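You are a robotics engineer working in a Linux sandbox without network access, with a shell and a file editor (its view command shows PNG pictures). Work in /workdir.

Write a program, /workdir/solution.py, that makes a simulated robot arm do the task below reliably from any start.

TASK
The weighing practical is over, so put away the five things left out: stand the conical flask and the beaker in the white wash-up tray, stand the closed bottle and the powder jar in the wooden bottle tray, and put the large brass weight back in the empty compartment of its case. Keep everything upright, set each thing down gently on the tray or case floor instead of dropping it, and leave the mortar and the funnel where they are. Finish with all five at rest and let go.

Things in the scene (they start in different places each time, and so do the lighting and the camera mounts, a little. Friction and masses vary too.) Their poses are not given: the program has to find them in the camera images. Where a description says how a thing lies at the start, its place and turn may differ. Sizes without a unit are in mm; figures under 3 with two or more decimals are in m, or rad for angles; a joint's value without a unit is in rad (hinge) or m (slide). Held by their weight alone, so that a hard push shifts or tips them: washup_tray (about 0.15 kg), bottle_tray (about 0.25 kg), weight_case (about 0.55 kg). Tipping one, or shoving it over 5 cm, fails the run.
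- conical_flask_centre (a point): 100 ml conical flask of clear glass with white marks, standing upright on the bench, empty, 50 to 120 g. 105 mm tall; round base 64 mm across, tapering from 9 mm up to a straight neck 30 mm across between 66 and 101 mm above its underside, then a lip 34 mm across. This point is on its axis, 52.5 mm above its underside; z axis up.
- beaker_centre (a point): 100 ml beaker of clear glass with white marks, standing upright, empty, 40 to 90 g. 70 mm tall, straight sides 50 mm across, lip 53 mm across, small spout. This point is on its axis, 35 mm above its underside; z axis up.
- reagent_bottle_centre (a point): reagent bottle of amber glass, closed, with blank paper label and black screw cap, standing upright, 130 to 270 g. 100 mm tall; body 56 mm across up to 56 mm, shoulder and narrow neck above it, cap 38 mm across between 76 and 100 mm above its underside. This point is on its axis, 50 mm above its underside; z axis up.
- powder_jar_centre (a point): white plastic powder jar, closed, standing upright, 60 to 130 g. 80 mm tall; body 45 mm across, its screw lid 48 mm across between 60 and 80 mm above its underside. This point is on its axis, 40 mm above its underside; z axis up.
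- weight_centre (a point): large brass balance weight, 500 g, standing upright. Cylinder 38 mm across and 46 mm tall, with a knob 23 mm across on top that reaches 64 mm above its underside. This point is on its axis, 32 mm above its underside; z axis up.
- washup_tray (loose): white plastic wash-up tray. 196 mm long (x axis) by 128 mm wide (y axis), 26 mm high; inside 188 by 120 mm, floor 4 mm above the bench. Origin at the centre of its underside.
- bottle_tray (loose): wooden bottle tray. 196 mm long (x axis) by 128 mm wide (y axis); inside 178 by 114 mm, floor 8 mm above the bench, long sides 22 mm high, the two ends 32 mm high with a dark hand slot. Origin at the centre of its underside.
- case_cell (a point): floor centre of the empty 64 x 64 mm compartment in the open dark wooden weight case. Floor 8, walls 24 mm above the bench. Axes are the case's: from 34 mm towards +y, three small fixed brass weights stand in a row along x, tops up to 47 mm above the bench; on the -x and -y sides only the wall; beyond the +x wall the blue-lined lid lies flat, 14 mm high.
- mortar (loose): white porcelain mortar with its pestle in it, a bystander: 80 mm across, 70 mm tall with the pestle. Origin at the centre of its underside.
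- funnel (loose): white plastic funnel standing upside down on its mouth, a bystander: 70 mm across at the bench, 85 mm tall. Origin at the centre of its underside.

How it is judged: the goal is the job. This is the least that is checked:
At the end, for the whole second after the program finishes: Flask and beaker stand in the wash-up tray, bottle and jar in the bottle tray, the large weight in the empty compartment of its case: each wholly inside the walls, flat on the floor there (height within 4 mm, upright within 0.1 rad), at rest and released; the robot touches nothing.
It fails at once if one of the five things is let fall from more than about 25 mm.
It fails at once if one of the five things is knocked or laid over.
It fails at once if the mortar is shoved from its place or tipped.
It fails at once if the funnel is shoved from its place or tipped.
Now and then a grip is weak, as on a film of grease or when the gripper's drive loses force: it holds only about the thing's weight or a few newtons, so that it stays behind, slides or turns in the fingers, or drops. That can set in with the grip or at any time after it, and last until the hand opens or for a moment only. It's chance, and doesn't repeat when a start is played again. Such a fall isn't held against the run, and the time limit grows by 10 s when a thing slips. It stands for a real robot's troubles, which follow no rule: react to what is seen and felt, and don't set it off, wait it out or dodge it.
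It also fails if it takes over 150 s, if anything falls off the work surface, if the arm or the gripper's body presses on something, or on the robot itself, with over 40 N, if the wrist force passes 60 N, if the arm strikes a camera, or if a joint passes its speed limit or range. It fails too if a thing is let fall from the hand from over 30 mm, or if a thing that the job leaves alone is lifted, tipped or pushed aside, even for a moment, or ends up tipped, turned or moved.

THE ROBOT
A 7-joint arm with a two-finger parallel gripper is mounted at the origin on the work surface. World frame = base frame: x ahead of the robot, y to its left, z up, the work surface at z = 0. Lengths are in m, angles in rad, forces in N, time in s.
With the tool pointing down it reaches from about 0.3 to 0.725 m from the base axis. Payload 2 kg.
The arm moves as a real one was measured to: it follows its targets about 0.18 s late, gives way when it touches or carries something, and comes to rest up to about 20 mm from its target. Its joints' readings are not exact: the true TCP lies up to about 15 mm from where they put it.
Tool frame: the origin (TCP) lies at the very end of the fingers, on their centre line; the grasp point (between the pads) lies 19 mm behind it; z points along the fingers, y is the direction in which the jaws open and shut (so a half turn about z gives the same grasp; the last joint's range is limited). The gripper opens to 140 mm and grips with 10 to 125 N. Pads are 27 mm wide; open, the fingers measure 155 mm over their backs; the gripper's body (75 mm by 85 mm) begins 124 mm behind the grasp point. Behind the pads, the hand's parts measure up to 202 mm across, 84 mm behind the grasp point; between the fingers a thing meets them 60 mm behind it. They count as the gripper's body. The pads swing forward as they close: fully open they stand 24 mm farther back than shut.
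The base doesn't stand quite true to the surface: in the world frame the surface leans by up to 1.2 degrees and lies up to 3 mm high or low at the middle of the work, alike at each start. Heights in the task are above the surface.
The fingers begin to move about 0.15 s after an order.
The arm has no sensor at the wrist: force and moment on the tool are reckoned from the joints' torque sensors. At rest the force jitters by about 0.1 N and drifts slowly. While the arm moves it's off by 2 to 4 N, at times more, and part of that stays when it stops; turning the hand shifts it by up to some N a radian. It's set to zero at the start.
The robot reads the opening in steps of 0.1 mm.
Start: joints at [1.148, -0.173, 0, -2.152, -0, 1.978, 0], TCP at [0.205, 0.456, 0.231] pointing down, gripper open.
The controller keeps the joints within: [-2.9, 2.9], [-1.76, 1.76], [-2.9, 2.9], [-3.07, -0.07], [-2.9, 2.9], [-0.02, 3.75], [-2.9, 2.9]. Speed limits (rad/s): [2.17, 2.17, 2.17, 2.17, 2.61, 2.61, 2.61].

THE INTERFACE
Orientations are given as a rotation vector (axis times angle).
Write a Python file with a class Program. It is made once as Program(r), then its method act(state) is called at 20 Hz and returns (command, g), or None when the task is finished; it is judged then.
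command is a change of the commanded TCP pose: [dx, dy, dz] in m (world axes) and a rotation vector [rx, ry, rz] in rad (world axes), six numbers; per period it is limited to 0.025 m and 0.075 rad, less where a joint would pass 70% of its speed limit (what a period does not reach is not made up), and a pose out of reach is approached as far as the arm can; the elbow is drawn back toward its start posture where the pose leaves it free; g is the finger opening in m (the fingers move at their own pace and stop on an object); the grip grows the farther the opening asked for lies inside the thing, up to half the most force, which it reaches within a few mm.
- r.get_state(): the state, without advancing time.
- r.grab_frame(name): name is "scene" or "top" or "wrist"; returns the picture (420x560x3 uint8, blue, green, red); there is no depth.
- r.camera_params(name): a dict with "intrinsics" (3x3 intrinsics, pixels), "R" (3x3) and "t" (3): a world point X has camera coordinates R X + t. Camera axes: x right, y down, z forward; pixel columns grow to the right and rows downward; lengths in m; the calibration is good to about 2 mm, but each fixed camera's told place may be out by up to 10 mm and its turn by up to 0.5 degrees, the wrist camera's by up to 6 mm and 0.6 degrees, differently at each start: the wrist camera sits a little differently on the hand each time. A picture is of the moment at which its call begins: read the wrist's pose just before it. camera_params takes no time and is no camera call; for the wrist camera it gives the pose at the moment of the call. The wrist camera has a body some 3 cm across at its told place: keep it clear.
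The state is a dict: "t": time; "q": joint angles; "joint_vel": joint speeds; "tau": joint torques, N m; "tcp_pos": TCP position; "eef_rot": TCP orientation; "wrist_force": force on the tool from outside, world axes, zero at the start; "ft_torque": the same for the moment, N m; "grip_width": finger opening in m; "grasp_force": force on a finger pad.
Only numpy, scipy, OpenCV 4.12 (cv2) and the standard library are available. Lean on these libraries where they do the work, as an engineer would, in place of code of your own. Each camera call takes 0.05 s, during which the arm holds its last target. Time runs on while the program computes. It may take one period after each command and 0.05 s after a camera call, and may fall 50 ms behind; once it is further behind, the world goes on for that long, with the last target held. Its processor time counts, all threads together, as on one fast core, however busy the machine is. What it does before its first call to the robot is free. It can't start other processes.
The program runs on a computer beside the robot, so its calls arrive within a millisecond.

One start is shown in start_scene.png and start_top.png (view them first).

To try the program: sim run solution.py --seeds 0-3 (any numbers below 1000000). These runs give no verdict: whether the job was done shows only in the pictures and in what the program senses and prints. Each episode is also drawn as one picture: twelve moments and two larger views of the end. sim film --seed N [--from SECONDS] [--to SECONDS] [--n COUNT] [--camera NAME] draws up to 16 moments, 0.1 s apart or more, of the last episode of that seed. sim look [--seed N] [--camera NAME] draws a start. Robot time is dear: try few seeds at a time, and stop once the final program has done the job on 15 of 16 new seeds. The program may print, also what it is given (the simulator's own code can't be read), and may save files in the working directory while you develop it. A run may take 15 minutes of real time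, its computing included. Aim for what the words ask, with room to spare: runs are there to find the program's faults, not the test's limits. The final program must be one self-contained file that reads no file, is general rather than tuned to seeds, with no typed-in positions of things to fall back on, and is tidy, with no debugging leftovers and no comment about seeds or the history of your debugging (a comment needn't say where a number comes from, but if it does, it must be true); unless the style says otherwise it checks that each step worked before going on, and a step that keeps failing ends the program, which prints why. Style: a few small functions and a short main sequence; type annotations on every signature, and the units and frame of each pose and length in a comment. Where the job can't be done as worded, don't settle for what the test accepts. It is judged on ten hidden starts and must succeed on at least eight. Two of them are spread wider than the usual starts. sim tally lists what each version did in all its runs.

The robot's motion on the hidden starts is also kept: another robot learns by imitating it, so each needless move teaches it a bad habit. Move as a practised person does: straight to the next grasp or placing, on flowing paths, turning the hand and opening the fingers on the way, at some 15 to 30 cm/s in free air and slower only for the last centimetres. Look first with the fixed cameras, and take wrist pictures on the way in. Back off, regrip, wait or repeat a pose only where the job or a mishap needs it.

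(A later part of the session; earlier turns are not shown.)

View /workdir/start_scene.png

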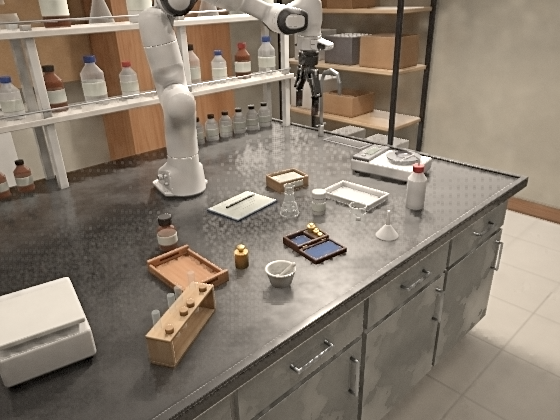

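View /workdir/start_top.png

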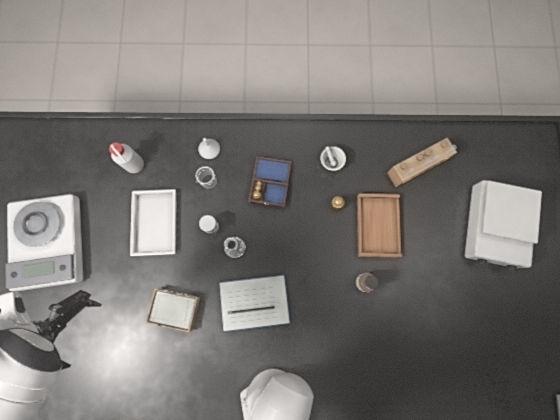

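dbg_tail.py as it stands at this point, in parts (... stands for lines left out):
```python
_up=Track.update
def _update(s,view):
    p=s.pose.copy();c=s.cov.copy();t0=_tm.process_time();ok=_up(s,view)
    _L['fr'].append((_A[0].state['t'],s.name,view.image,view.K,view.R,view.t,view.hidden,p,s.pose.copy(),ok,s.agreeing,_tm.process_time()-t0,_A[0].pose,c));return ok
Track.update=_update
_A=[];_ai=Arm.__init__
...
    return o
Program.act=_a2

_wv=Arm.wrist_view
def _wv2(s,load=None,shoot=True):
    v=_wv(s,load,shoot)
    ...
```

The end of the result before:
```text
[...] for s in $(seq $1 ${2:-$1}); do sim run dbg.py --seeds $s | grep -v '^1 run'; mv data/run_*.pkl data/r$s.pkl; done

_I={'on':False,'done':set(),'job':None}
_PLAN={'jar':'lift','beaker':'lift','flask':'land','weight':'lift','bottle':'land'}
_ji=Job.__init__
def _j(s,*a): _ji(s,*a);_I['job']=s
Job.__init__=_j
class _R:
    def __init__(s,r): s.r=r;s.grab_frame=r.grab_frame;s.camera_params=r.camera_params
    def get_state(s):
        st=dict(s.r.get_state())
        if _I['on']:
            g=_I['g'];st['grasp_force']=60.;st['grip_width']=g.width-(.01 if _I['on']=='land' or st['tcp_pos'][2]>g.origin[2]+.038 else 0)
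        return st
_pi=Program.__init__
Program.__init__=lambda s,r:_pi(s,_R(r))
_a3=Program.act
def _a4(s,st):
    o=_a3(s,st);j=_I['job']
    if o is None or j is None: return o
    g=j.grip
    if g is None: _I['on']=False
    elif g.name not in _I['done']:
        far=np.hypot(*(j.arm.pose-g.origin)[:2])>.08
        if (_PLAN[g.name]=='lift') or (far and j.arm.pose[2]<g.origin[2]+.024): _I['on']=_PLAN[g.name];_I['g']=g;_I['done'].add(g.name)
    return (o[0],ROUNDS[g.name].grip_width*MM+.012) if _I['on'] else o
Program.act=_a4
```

```bash
cd /workdir && cp part1.py part1.bak && cp part2.py part2.bak && cat > edit.py <<'EOF'
def sub(path, pairs):
    s=open(path).read()
    for a,b in pairs:
        assert s.count(a)==1,(s.count(a),a)
        s=s.replace(a,b)
    open(path,'w').write(s)
sub('part1.py',[
('''Units: m, rad, s and N, except in the shape tables, which are in mm.
A pose is [x, y, z, yaw]: of a thing's underside centre, or of the TCP pointing down. Frames:
  map   the world as the top camera sees it; the layout is kept and paths are planned in it
  arm   the world as the joint readings give it; the wrist camera measures in it
  tool  origin at the TCP, z along the fingers, y along the jaws' travel
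''','''The fixed cameras give the layout once. For each thing the arm then flies to it, grips it from above,
flies to its container and lowers it until the floor pushes back; wrist pictures bend both approaches.

Units: m, rad, s and N, except where mm are named.
A pose is [x, y, z, yaw]: of a thing's underside centre, or of the TCP pointing down. Frames:
  map   the world as the top camera sees it; the layout is kept in it
  arm   the world as the joint readings give it; the wrist camera measures and the arm moves in it
  own   origin at a pose, z up, turned by its yaw
  tool  origin at the TCP, z along the fingers, y along the jaws' travel
'''),
('''    """An upright solid of revolution."""
    parts: tuple                # stacked cones (lower radius, lower z, upper radius, upper z)
    rings: tuple = ()           # glass only: bright circles (radius, z)
    colour: str = ""
''','''    """An upright solid of revolution, simplified to what shows in pictures."""
    parts: tuple                # stacked cones (lower radius, lower z, upper radius, upper z)
    rings: tuple = ()           # glass only: bright circles (radius, z); one listed twice counts double
    colour: str = ""            # a key of colour_maps; none for glass
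'''),
('''    """An open container."""
    walls: tuple                # rectangles (x0, x1, y0, y1, top z along x, top z along y, foot z, side):
                                # side is +1 for outer faces, -1 for inner; foot z is None where it shows badly
''','''    """An open container, with its outline as it shows in pictures, rim included."""
    walls: tuple                # rectangles (x0, x1, y0, y1, top z along x, top z along y, foot z, side):
                                # side is +1 for outer faces, -1 for inner; foot z is None if not looked for
'''),
('''                   rings=((16.5, 104), (16.5, 104), (15, 79), (23.3, 36), (27.5, 22), (31.3, 2)), grip_width=34, grip_height=70),
    "beaker": Round(((25, 0, 26.5, 70),), rings=((26.4, 70), (26.4, 70), (25.2, 47)), grip_width=53, grip_height=36),
    "bottle": Round(((28, 6, 28, 50), (18.5, 76, 18.5, 100)), colour="amber", patches=((24, 60),), grip_width=38, grip_height=73),
''','''                   rings=((16.5, 104), (16.5, 104), (15, 79), (23.3, 36), (27.5, 22), (31.3, 2)),
                   grip_width=34, grip_height=70),
    "beaker": Round(((25, 0, 26.5, 70),), rings=((26.4, 70), (26.4, 70), (25.2, 47)),
                    grip_width=53, grip_height=36),
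    "bottle": Round(((28, 6, 28, 50), (18.5, 76, 18.5, 100)), colour="amber", patches=((24, 60),),
                    grip_width=38, grip_height=73),
'''),
('''HOMES = {"flask": "washup_tray", "beaker": "washup_tray", "bottle": "bottle_tray", "jar": "bottle_tray", "weight": "case"}
''','''HOMES = {"flask": "washup_tray", "beaker": "washup_tray",
         "bottle": "bottle_tray", "jar": "bottle_tray", "weight": "case"}
'''),
('''that one camera sees (m)."""''','''that one camera sees (m, own frame)."""'''),
('''def turn(yaw: float) -> Array:
''','''def turn(yaw: float) -> Array:
    """Rotation matrix about z."""
'''),
('''def circle(radius: float, z: float, count: int) -> Array:
''','''def circle(radius: float, z: float, count: int) -> Array:
    """Points around the z axis, in the unit of radius and z."""
'''),
('''    """Evenly spread points between a and b, and the direction at each."""''','''    """Evenly spread points between a and b (in their unit and frame), and the direction at each."""'''),
('''def ring(radius: float, z: float) -> tuple[Array, Array]:
''','''def ring(radius: float, z: float) -> tuple[Array, Array]:
    """Points around the z axis (mm, own frame), and the direction at each."""
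'''),
('''"""Rims and flanks seen from eye (mm, own frame)."""''','''"""The rims and flanks that show from an eye point (mm, own frame)."""'''),
('''    """Each face of the walls: its two ends (x, y), top z, foot z and the direction it looks in."""''','''    """Each face of the walls (mm, own frame): its two ends (x, y), top z, foot z and the direction it looks in."""'''),
('''turned toward eye (mm, own frame)."""''','''turned toward an eye point (mm, own frame)."""'''),
('''"""Visible edges in the thing's own frame; pose and eye share a frame."""''','''"""The edges of a thing that show from an eye point; pose and eye share a frame."""'''),
('''    """A picture with its camera: a point X has camera coordinates R X + t."""
    image: Array
    K: Array
    R: Array
    t: Array
    hidden: Array = field(default_factory=lambda: np.zeros((420, 560), np.uint8))
''','''    """A picture with its camera: a point X has camera coordinates R X + t.

    Points and poses are in the view's frame: map for a fixed camera, arm for the wrist camera."""
    image: Array
    K: Array
    R: Array
    t: Array
    hidden: Array = field(default_factory=lambda: np.zeros((420, 560), np.uint8))  # 1 where the hand is in the way
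'''),
('''def sample(image: Array, pixels: Array) -> Array:
''','''def sample(image: Array, pixels: Array) -> Array:
    """The image's values at a grid of (column, row) positions; 0 outside it."""
'''),
('''    return np.tensordot(factors[inside].astype(image.dtype), windows[corners[inside, 1], corners[inside, 0]], 1).real / len(pixels)
''','''    columns, rows = corners[inside].T
    return np.tensordot(factors[inside].astype(image.dtype), windows[rows, columns], 1).real / len(pixels)
'''),
('''"""Scores a thing's shape against one picture at many places at once."""''','''"""Scores a thing's shape against one picture at many places at once; poses are in the view's frame."""'''),
('''within about radius of a pose."""''','''within about radius (m) of a pose."""'''),
('''"""Iterated Kalman update of a pose from one picture: pose, covariance, share of visible edges found."""''','''"""Iterated Kalman update of a pose (view's frame): the pose, its covariance, the share of edges found."""'''),
('''REACHABLE = (0.32, 0.84)             # distances from the base axis at which things are looked for''','''REACHABLE = (0.32, 0.84)            # m from the base axis between which things are looked for'''),
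('''cells at height z."""''','''cells at height z (m, map frame)."""'''),
('''def reachable(xy: Array) -> Array:
''','''def reachable(xy: Array) -> Array:
    """Which places (m, map frame) lie within the searched ring."""
'''),
('''        outside = np.min([np.maximum.reduce([x0 - x, x - x1, y0 - y, y - y1]) for x0, x1, y0, y1, *_ in patches], axis=0)
''','''        outside = np.min([np.max([x0 - x, x - x1, y0 - y, y - y1], axis=0) for x0, x1, y0, y1, *_ in patches], axis=0)
'''),
('''        fits = cv2.filter2D(plan, -1, inner / inner.sum() - 0.6 * border / border.sum(), borderType=cv2.BORDER_CONSTANT)
''','''        kernel = inner / inner.sum() - 0.6 * border / border.sum()
        fits = cv2.filter2D(plan, -1, kernel, borderType=cv2.BORDER_CONSTANT)
'''),
('''"""Whether a point of the bench is taken by this thing or container."""''','''"""Whether a place (m, in the pose's frame) is taken by this thing or container."""'''),
('''    found = [top.search(name, np.array([*xy, 0, 0]), 0.036) for xy in PLAN[::14, ::14].reshape(-1, 2) if reachable(xy)]
''','''    grid = PLAN[::14, ::14].reshape(-1, 2)
    found = [top.search(name, np.array([*xy, 0, 0]), 0.036) for xy in grid[reachable(grid)]]
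'''),
('''"""Give each round thing a site of its own, for the best total match."""''','''"""Give each round thing a map pose at a site of its own, for the best total match."""'''),
('''"""Upright cylinders (map x, y, radius, top z) along''','''"""Upright cylinders (x, y, radius, top z; m, map frame) along'''),
('''(x, y, radius, top z) in the frame of its pose."""''','''(x, y, radius, top z; m) in the frame of its pose."""'''),
('''        rows = [*BOXES[name].posts, *((x, y, 1, top) for a, b, top, *_ in faces(BOXES[name].walls) for x, y in line(a, b, 14)[0])]
''','''        rows = [(x, y, 1, top) for a, b, top, *_ in faces(BOXES[name].walls) for x, y in line(a, b, 14)[0]]
        rows += BOXES[name].posts
'''),
('''    clutter: Array

    def obstacles(self, but: str = "") -> Array:
''','''    clutter: Array      # cylinders (x, y, radius, top z; m)

    def obstacles(self, but: str = "") -> Array:
        """The cylinders of the clutter, then those of all things but one."""
'''),
])
sub('part2.py',[
('''    pad = [(14, w, tip), (14, w + 8, tip), (14, w, tip + 30), (14, w + 9, tip + 30), (14, w, tip + 66), (14, w + 14, tip + 55)]
    links = [(16, w + 2, tip + 66), (14, w + 18, tip + 58), (14, w + 32, tip + 78), (14, w / 2 + 50, 125), (19, 5, 150), (14, 66, 160)]
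''','''    pad = [(14, w, tip), (14, w + 8, tip), (14, w, tip + 30), (14, w + 9, tip + 30),
           (14, w, tip + 66), (14, w + 14, tip + 55)]
    links = [(16, w + 2, tip + 66), (14, w + 18, tip + 58), (14, w + 32, tip + 78),
             (14, w / 2 + 50, 125), (19, 5, 150), (14, 66, 160)]
'''),
('''"""Pads and links as convex sets of points in the hand pose's own frame (m; z up from the TCP)."""''','''"""Pads and links at this opening (m) as convex sets of points (m, hand's own frame)."""'''),
('''    """Where the wide open pads appear, less where they are: a pose in the tool frame."""''','''    """Where the wide open pads appear, less where they are: a pose in the tool frame.

    tcp (m) and the tool's axes are in the arm frame."""'''),
('''PERIOD = 0.05
LAG = np.array([0.02, 0.09, 0.2, 0.27, 0.24, 0.13, 0.04, 0.01])  # share of the last commands in the pose, oldest first
JOINT_LEAD = np.array([0, 0.06, 0, 0.06, 0, 0.05, 0])                # s by which each joint lags more than that
JOINT_FRICTION = np.array([1, 1, 4, 4, 16, 16, 13]) * 1e-3           # rad by which friction holds each back
LINKS = ((0, 0.333, 0), (0, 0, -90), (0, 0.316, 90), (0.0825, 0, 90),  # each joint's offsets along x and z (m)
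         (-0.0825, 0.384, -90), (0, 0, 90), (0.088, 0, 90))            # and twist about x (degrees)
TRIM_GAIN = 0.26
TRIM_LIMIT = np.array([0.05, 0.05, 0.05, 0.2, 0.1, 0.1])
INERTIA = 0.004                                                      # s^2
TRAVEL_SPEED, RISE_SPEED, LAND_SPEED, TOUCH_SPEED = 0.26, 0.18, 0.12, 0.022  # m/s
TURN_SPEED = 1.1                                                            # rad/s
''','''PERIOD = 0.05                                                           # s
LAG = np.array([0.02, 0.09, 0.2, 0.27, 0.24, 0.13, 0.04, 0.01])         # last commands' shares in the pose, oldest first
JOINT_LEAD = np.array([0, 0.06, 0, 0.06, 0, 0.05, 0])                   # s of head start for each joint
JOINT_FRICTION = np.array([1, 1, 4, 4, 16, 16, 13]) * 1e-3              # rad of head start against friction
INERTIA = 0.004                                                         # m of head start per m/s^2
LINKS = ((0, 0.333, 0), (0, 0, -90), (0, 0.316, 90), (0.0825, 0, 90),   # each joint's offsets along x and z (m)
         (-0.0825, 0.384, -90), (0, 0, 90), (0.088, 0, 90))             # and twist about x (degrees)
TRIM_GAIN = 0.26                                                        # per period
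TRIM_LIMIT = np.array([0.05, 0.05, 0.05, 0.2, 0.1, 0.1])                # m and rad
TRAVEL_SPEED, RISE_SPEED, LAND_SPEED, TOUCH_SPEED = 0.26, 0.18, 0.12, 0.022  # m/s
TURN_SPEED = 1.1                                                        # rad/s
'''.replace("# last commands' shares in the pose, oldest first","# past commands' shares in the pose, in order")),
('''    change: Array
    duration: float
    ramp: float
    start: float = 0.0
''','''    change: Array       # [x, y, z, yaw], arm frame
    duration: float
    ramp: float
    start: float = 0.0  # on the arm's clock
'''),
('''            return early / 2 - self.ramp / (2 * np.pi) * np.sin(np.pi * early / self.ramp) + np.maximum(time - self.ramp, 0)
''','''            wave = self.ramp / (2 * np.pi) * np.sin(np.pi * early / self.ramp)
            return early / 2 - wave + np.maximum(time - self.ramp, 0)
'''),
('''def stroke(change: Array, speed: float, ramp: float) -> Stroke:
''','''def stroke(change: Array, speed: float, ramp: float) -> Stroke:
    """The stroke for a change of pose (arm frame) at up to speed (m/s)."""
'''),
('''def upward(height: float) -> Array:
''','''def upward(height: float) -> Array:
    """The change of pose for a rise by height (m)."""
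'''),
('''lean about x, lean about y]."""
    return Rot''','''lean about x, lean about y] (arm frame)."""
    return Rot'''),
('''    """What to add to the commanded [x, y, z, yaw, lean, lean] against the joints' friction and unequal lag."""''','''    """What to add to the commanded [x, y, z, yaw, lean, lean] against the joints' friction and unequal lag.

    tcp (m) and the wanted velocity of [x, y, z, yaw] (m/s, rad/s) are in the arm frame."""'''),
('''        self.base, self.commanded = self.pose, self.measured
        self.trim = np.zeros(6)
        self.mount = np.zeros(4)
''','''        self.base = self.pose           # the pose to which the strokes add
        self.commanded = self.measured
        self.trim = np.zeros(6)         # added to the commanded pose
        self.mount = np.zeros(4)        # the wrist camera's mount_error
'''),
('''    def add(self, move: Stroke, delay: float = 0.0) -> None:
''','''    def add(self, move: Stroke, delay: float = 0.0) -> None:
        """Begin a stroke after delay (s)."""
'''),
('''    def wanted(self, t: float) -> Array:
''','''    def wanted(self, t: float) -> Array:
        """The pose on the path at time t."""
'''),
('''    def picture(self, camera: str) -> View:
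''','''    def picture(self, camera: str) -> View:
        """A camera's picture with its told calibration."""
'''),
('''        """The wrist camera's view (arm frame) with its mount corrected and the hand and its load masked."""''','''        """The wrist camera's view with its mount corrected and the hand and its load (m, hand's own frame) masked.

        Without shoot the picture is blank and takes no time."""'''),
('''        view = View(image, params["intrinsics"], R, params["R"] @ (tcp + tool @ self.mount[:3]) + params["t"] - R @ tcp)
''','''        t = params["R"] @ (tcp + tool @ self.mount[:3]) + params["t"] - R @ tcp
        view = View(image, params["intrinsics"], R, t)
'''),
('planning (map frame)','planning'),
('''SIDE_MARGIN, TOP_MARGIN = 0.02, 0.025   # m kept from obstacles in passing
JAW_MARGIN, RELEASE_MARGIN = 0.014, 0.011  # m between each open pad and the thing
COMFORTABLE_REACH = 0.71                # m from the base axis
WRIST_RANGE = 2.1                       # rad of yaw either side of pointing away from the base
''','''SIDE_MARGIN, TOP_MARGIN = 0.02, 0.025       # m kept from obstacles in passing
JAW_MARGIN, RELEASE_MARGIN = 0.014, 0.011   # m between each open pad and the thing
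COMFORTABLE_REACH = 0.71                    # m from the base axis
WRIST_RANGE = 2.1                           # rad of yaw either side of pointing away from the base
'''),
('''"""Sideways and upward gap of each point to each nearby cylinder."""''','''"""Sideways and upward gap (m) of each point to each nearby cylinder; both share a frame."""'''),
('''"""0 with room to spare around the hand, 1 when it touches."""''','''"""0 with room to spare around the hand's points (m, own frame) at a map pose, 1 when they touch."""'''),
('''range at a position, and''','''range at a position (m, map frame), and'''),
('''    return yaws, 0.1 * twists ** 2 + [12 * crowding(hand, np.array([*position, yaw]), known)
                                      + 2 * crowding(hand, np.array([*position, yaw]), layout.clutter) for yaw in yaws]
''','''    poses = [np.array([*position, yaw]) for yaw in yaws]
    crowded = [12 * crowding(hand, pose, known) + 2 * crowding(hand, pose, layout.clutter) for pose in poses]
    return yaws, 0.1 * twists ** 2 + crowded
'''),
('''    """Rise, cross and sink from start to hover or above, overlapped as far as the obstacles allow."""''','''    """Rise, cross and sink from start to hover or above, overlapped as far as the obstacles allow.

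    Poses and obstacles are in the arm frame; hand holds the points that must stay clear (m, own frame)."""'''),
('''"""Places along a tray for its two things (tray's own frame); drawn inward when the tray is far out."""''','''"""Places for two things (m, own frame) along a tray at a map pose; drawn inward when the tray is far out."""'''),
('''"""The order of the things and each one's place in its container's frame, for the shortest way."""''','''"""The things, each with its slot (m, container's own frame), in the order that is shortest from a start pose."""'''),
('''        slots = (tray_slots("washup_tray", poses["washup_tray"], *glass) | tray_slots("bottle_tray", poses["bottle_tray"], *closed)
''','''        slots = (tray_slots("washup_tray", poses["washup_tray"], *glass)
                 | tray_slots("bottle_tray", poses["bottle_tray"], *closed)
'''),
('''            way = np.linalg.norm(np.diff([start[:2], *(xy for name in order for xy in stops[name])], axis=0), axis=1).sum()
''','''            route = [start[:2], *(xy for name in order for xy in stops[name])]
            way = np.linalg.norm(np.diff(route, axis=0), axis=1).sum()
'''),
('''FIRM_GRIP = 45.0    # N on a pad
ATTEMPTS = 5
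LOOKOUT_HEIGHT = 0.19  # m
''','''FIRM_GRIP = 45.0        # N on a pad
SLIDE = 0.025           # m that a thing may hang lower after its grip has gone weak
LOOKOUT_HEIGHT = 0.19   # m, of the TCP when looking for a lost thing
ATTEMPTS = 5            # for each thing
'''),
('''    cov: Array = field(default_factory=lambda: np.diag([0.012, 0.012, 0.007, 0.03]) ** 2)
    agreeing: int = 1           # how''','''    cov: Array
    agreeing: int = 1   # how'''),
('''    def pixels(self, view: View) -> Array:
''','''    def pixels(self, view: View) -> Array:
        """Where its edges should show."""
'''),
('''        away = view.eye - self.pose[:3]
        return np.hypot(*away[:2]) < 0.7 * away[2] and view.shows(self.pixels(view)).mean() > (0.55 if self.name in ROUNDS else 0.35)
''','''        """Whether enough of it shows, and steeply enough, for a picture to be worth taking."""
        away, enough = view.eye - self.pose[:3], 0.55 if self.name in ROUNDS else 0.35
        return np.hypot(*away[:2]) < 0.7 * away[2] and view.shows(self.pixels(view)).mean() > enough
'''),
('''        tries = [(matcher.search(self.name, self.pose + step * rise * ray + [0, 0, 0, twist], radius), 0.03 * abs(rise))
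                 for rise, twist in product((0, -1, 1), twists)]
        (match, start), _ = max(tries, key=lambda tried: tried[0][0] - tried[1])
''','''        tries = [(*matcher.search(self.name, self.pose + step * rise * ray + [0, 0, 0, twist], radius), rise)
                 for rise, twist in product((0, -1, 1), twists)]
        match, start, _ = max(tries, key=lambda tried: tried[0] - 0.03 * abs(tried[2]))
'''),
('''        cov = self.cov + np.diag([0.001, 0.001, 0.0012, 0.004]) ** 2 + np.diag([0.01, 0.01, 0.005, 0.02]) ** 2 * (not agrees)
''','''        cov = self.cov + np.diag([0.001, 0.001, 0.0012, 0.004]) ** 2
        if not agrees:
            cov += np.diag([0.01, 0.01, 0.005, 0.02]) ** 2
'''),
('''    return np.array([*track.pose[:2], track.pose[2] + shape.grip_height * MM - swing(shape.grip_width * MM), yaw])
''','''    return np.array([*track.pose[:3], yaw]) + upward(shape.grip_height * MM - swing(shape.grip_width * MM))
'''),
('''    load: Array | None = None   # points of the held thing (hand's own frame)
    next_look: float = 0.0

    def steer(self) -> None:
''','''    load: Array | None = None   # points of the held thing (m, hand's own frame)
    next_look: float = 0.0      # on the arm's clock

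    def steer(self) -> None:
        """A chore: take a picture when one is due, and shift the path's end by what it shows."""
'''),
('''    width: float        # the opening on gripping
''','''    width: float        # the opening on gripping (m)
'''),
('''(arm frame)

    def holds''','''(arm frame)
    faded: bool = False  # whether the grip has been weak since

    def holds'''),
('''  # (x, y; arm frame less map frame there)
''','''  # (map x, y; arm pose less map pose there)
        self.lost: set[str] = set()                 # things whose map pose is no longer the top camera's
'''),
('''    def track(self, name: str) -> Track:
''','''    def track(self, name: str) -> Track:
        """A first guess at a thing's pose in the arm frame, the surer the nearer a fix is."""
'''),
('''    def learn(self, track: Track) -> None:
        pose = self.layout.poses[track.name]
        pose[3] = track.pose[3]
        self.fixes.append((pose[:2], track.pose - pose))
''','''    def learn(self, track: Track) -> None:
        """Keep how far a thing's pose in the arm frame lies from its map pose."""
        pose = self.layout.poses[track.name]
        pose[3] = track.pose[3]
        if track.name in self.lost:
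            pose[:] = track.pose - self.offset(pose)
        else:
            self.fixes.append((pose[:2], track.pose - pose))
'''),
('''"""Set off for a pose (arm frame); returns the times at which the crossing and the landing may begin."""''','''"""Set off for a hover pose (arm frame); returns when the crossing begins and when the landing may."""'''),
('''"""Yaws for the grasp and for the placing: room''','''"""Yaws for the grasp and for the slot (container's own frame): room'''),
('''        costs = (pick_costs + 0.5 * abs(picks - self.arm.goal[3]))[:, None] + place_costs + 0.5 * abs(picks[:, None] - places)
''','''        turning = abs(picks - self.arm.goal[3])[:, None] + abs(picks[:, None] - places)
        costs = pick_costs[:, None] + place_costs + 0.5 * turning
'''),
('''        crossing, arrival = self.travel(np.vstack(hand_parts(opening) + hand_parts(arm.opening)), pilot.aim() + upward(overlap + 0.04))
''','''        hand = np.vstack(hand_parts(opening) + hand_parts(arm.opening))
        crossing, arrival = self.travel(hand, pilot.aim() + upward(overlap + 0.04))
'''),
('''        if not (yield from arm.until(lambda: self.around(track, 0.0045), arm.time_left + 1.5, pilot.steer, self.watch_force())):
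''','''        if not (yield from arm.until(lambda: self.around(track, 0.0045), arm.time_left + 1.5,
                                     pilot.steer, self.watch_force())):
'''),
('''stand around a thing, ready to close."""''','''stand around a thing, within tolerance (m) of its axis."""'''),
('''        self.grip = Grip(name, arm.state["grip_width"], (track.pose - arm.pose)[:3] @ turn(arm.pose[3]) * [1, 0, 1], arm.pose)
''','''        offset = (track.pose - arm.pose)[:3] @ turn(arm.pose[3]) * [1, 0, 1]  # the jaws centre it along y
        self.grip = Grip(name, arm.state["grip_width"], offset, arm.pose)
'''),
('''    def watch_grip(self) -> None:
''','''    def watch_grip(self) -> None:
        """A chore that notices when the held thing is gone."""
'''),
('''        """While the thing is still over its old place, a grip that fades is better taken anew."""
        near = np.hypot(*(self.arm.pose - self.grip.origin)[:2]) < 0.015
        if near and self.arm.state["grasp_force"] < FIRM_GRIP:
''','''        """A chore that notes a fading grip; still over the thing's old place, it is better taken anew."""
        self.grip.faded |= self.arm.state["grasp_force"] < FIRM_GRIP
        if self.grip.faded and np.hypot(*(self.arm.pose - self.grip.origin)[:2]) < 0.015:
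'''),
('''to its slot (container's frame), set it''','''to its slot (m, container's own frame), set it'''),
('''        def seat() -> Array:
''','''        def seat() -> Array:
            """The hand's pose (arm frame) with the thing standing in its slot."""
'''),
('''        self.layout.poses[grip.name] = np.array([*(placed(grip.offset, arm.pose) - self.offset(arm.pose)[:3])[:2], slot[2], 0])
''','''        x, y, _ = placed(grip.offset, arm.pose) - self.offset(arm.pose)[:3]
        self.layout.poses[grip.name] = np.array([x, y, slot[2], 0])
'''),
('''        """Lower the held thing until the floor pushes back, slowly within doubt (m) of seat(), and let go."""
        arm, grip, forces = self.arm, self.grip, []
''','''        """Lower the held thing until the floor pushes back, slowly within doubt (m) of seat(), and let go.

        Well below seat() (arm frame) it is let go without a push: it stands, and slides up in the fingers."""
        arm, grip, forces = self.arm, self.grip, []
        slow_above, depth = doubt + SLIDE * grip.faded, doubt + 0.005
'''),
('''            pushed = len(forces) > 3 and forces[-1] - np.median(forces[-10:-2]) > (3 if height < doubt + 0.002 else 7)
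            return pushed or height < -doubt

        quick = max(0.0, (arm.goal - seat())[2] - doubt)
''','''            push = forces[-1] - np.median(forces[-10:-2]) if len(forces) > 3 else 0.0
            return push > (3 if height < doubt + 0.002 else 7) or height < -depth

        quick = max(0.0, (arm.goal - seat())[2] - slow_above)
'''),
('''        arm.add(stroke(seat() - upward(doubt + 0.004) - arm.goal, TOUCH_SPEED, 0.2), landing.duration - 0.3 if quick else 0)
''','''        touch = stroke(seat() - upward(depth + 0.004) - arm.goal, TOUCH_SPEED, 0.2)
        arm.add(touch, landing.duration - 0.3 if quick else 0)
'''),
('''    def let_go(self, name: str) -> Steps:
''','''    def let_go(self, name: str) -> Steps:
        """Open just enough to clear the thing."""
'''),
('''            yield from arm.until(lambda: arm.now > settled and arm.pose[2] < grip.origin[2] + 0.003, 1.0, self.watch_grip)
''','''            yield from arm.until(lambda: arm.now > settled and (arm.pose - grip.origin)[2] < 0.003, 1, self.watch_grip)
'''),
('''            self.travel(np.vstack([*hand_parts(grip.width), load_part(grip.name, grip.offset)]), grip.origin + upward(0.04))
''','''            hand = np.vstack([*hand_parts(grip.width), load_part(grip.name, grip.offset)])
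            self.travel(hand, grip.origin + upward(0.04))
'''),
('''        matcher, found = Matcher(arm.wrist_view()), []
''','''        matcher, others, found = Matcher(arm.wrist_view()), poses.keys() & ROUNDS.keys() - {name}, []
'''),
('''            if not any(covers(other, poses[other], (pose - offset)[:2]) for other in poses.keys() & ROUNDS.keys() - {name}):
                found.append((match, pose - offset))
        match, poses[name] = max(found, key=lambda pair: pair[0])
        if match < 0.2:
''','''            if not any(covers(other, poses[other], (pose - offset)[:2]) for other in others):
                found.append((match - 0.8 * np.hypot(*(pose - near)[:2]), pose - offset))
        match, poses[name] = max(found, key=lambda pair: pair[0])
        self.lost.add(name)
        if match < 0.15:
'''),
('''to its slot (container's frame), trying''','''to its slot (m, container's own frame), trying'''),
('''def main(robot: Any) -> Steps:
''','''def main(robot: Any) -> Steps:
    """Look, plan, put the things away one by one and rise clear of the last."""
'''),
('''class Program:
''','''class Program:
    """Runs main one period at a time; a mishap that could not be mended ends it."""

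'''),
])
sub('dbg_tail.py',[('view.hidden,p,s.pose.copy()','np.packbits(view.hidden),p,s.pose.copy()')])
s=open('dbg_tail.py').read(); open('dbg_tail.py','w').write(s[:s.index('_wv=Arm.wrist_view')])
EOF
python3 edit.py && cat part1.py part2.py > solution.py && awk 'length>120{print FILENAME": "FNR": "length}' part1.py part2.py; python3 -m pyflakes solution.py; cat stats.py ends.py; grep -n hidden show.py replay.py robust.py
```

```text
part2.py: 441: 122
from solution import *
import pickle,sys
np.set_printoptions(precision=0,suppress=True,linewidth=200)
for s in sys.argv[1:]:
    L=pickle.load(open('data/r%s.pkl'%s,'rb'));t=np.array([x[6] for x in L['st']]);p=np.array([x[4] for x in L['st']]);o=[];dn=[];sp=[]
    for e in L['ev']:
        if e[1] in('set_down','pick') and e[2]=='out':
            i=np.searchsorted(t,e[0]);j=i+np.argmax(p[i:,2]>p[i,2]+.035)
            if e[1]=='set_down' and j>i: o.append(np.hypot(*(p[i:j,:2]-p[i,:2]).T).max()*1e3)
            k=i-np.argmax(p[i::-1,2]>p[i,2]+(.035 if e[1]=='pick' else .02));dn.append(np.hypot(*(p[k:i-4,:2]-L['st'][i-9][5][:2]).T).max(initial=0)*1e3)
            if e[1]=='set_down': sp.append((p[i-7,2]-p[i-5,2])/.1*1e3)
    print(s,'rise kick',np.array(o),'descent dev',np.array(dn),'touch speed',np.array(sp),'maxF',max(x[0]['wrist_force'][2] for x in L['st']).round())
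from solution import *
import pickle,sys
ims=[]
for s in sys.argv[1:]:
    L=pickle.load(open('data/r%s.pkl'%s,'rb'));row=[]
    for k in (-2,-1):
        v=View(*L['pics'][k][2:])
        for n in BOXES:
            c=v.project(L['layout'][n][:3]+[0,0,.035]);z=2.9 if n!='case' else 3.6
            row.append(cv2.warpAffine(v.image,np.array([[z,0,150-z*c[0]],[0,z,115-z*c[1]]]),(300,230),flags=cv2.INTER_CUBIC))
    cv2.putText(row[0],s,(3,20),0,.7,(0,255,255),2);ims.append(np.hstack(row))
cv2.imwrite('m3.png',np.vstack(ims))
```

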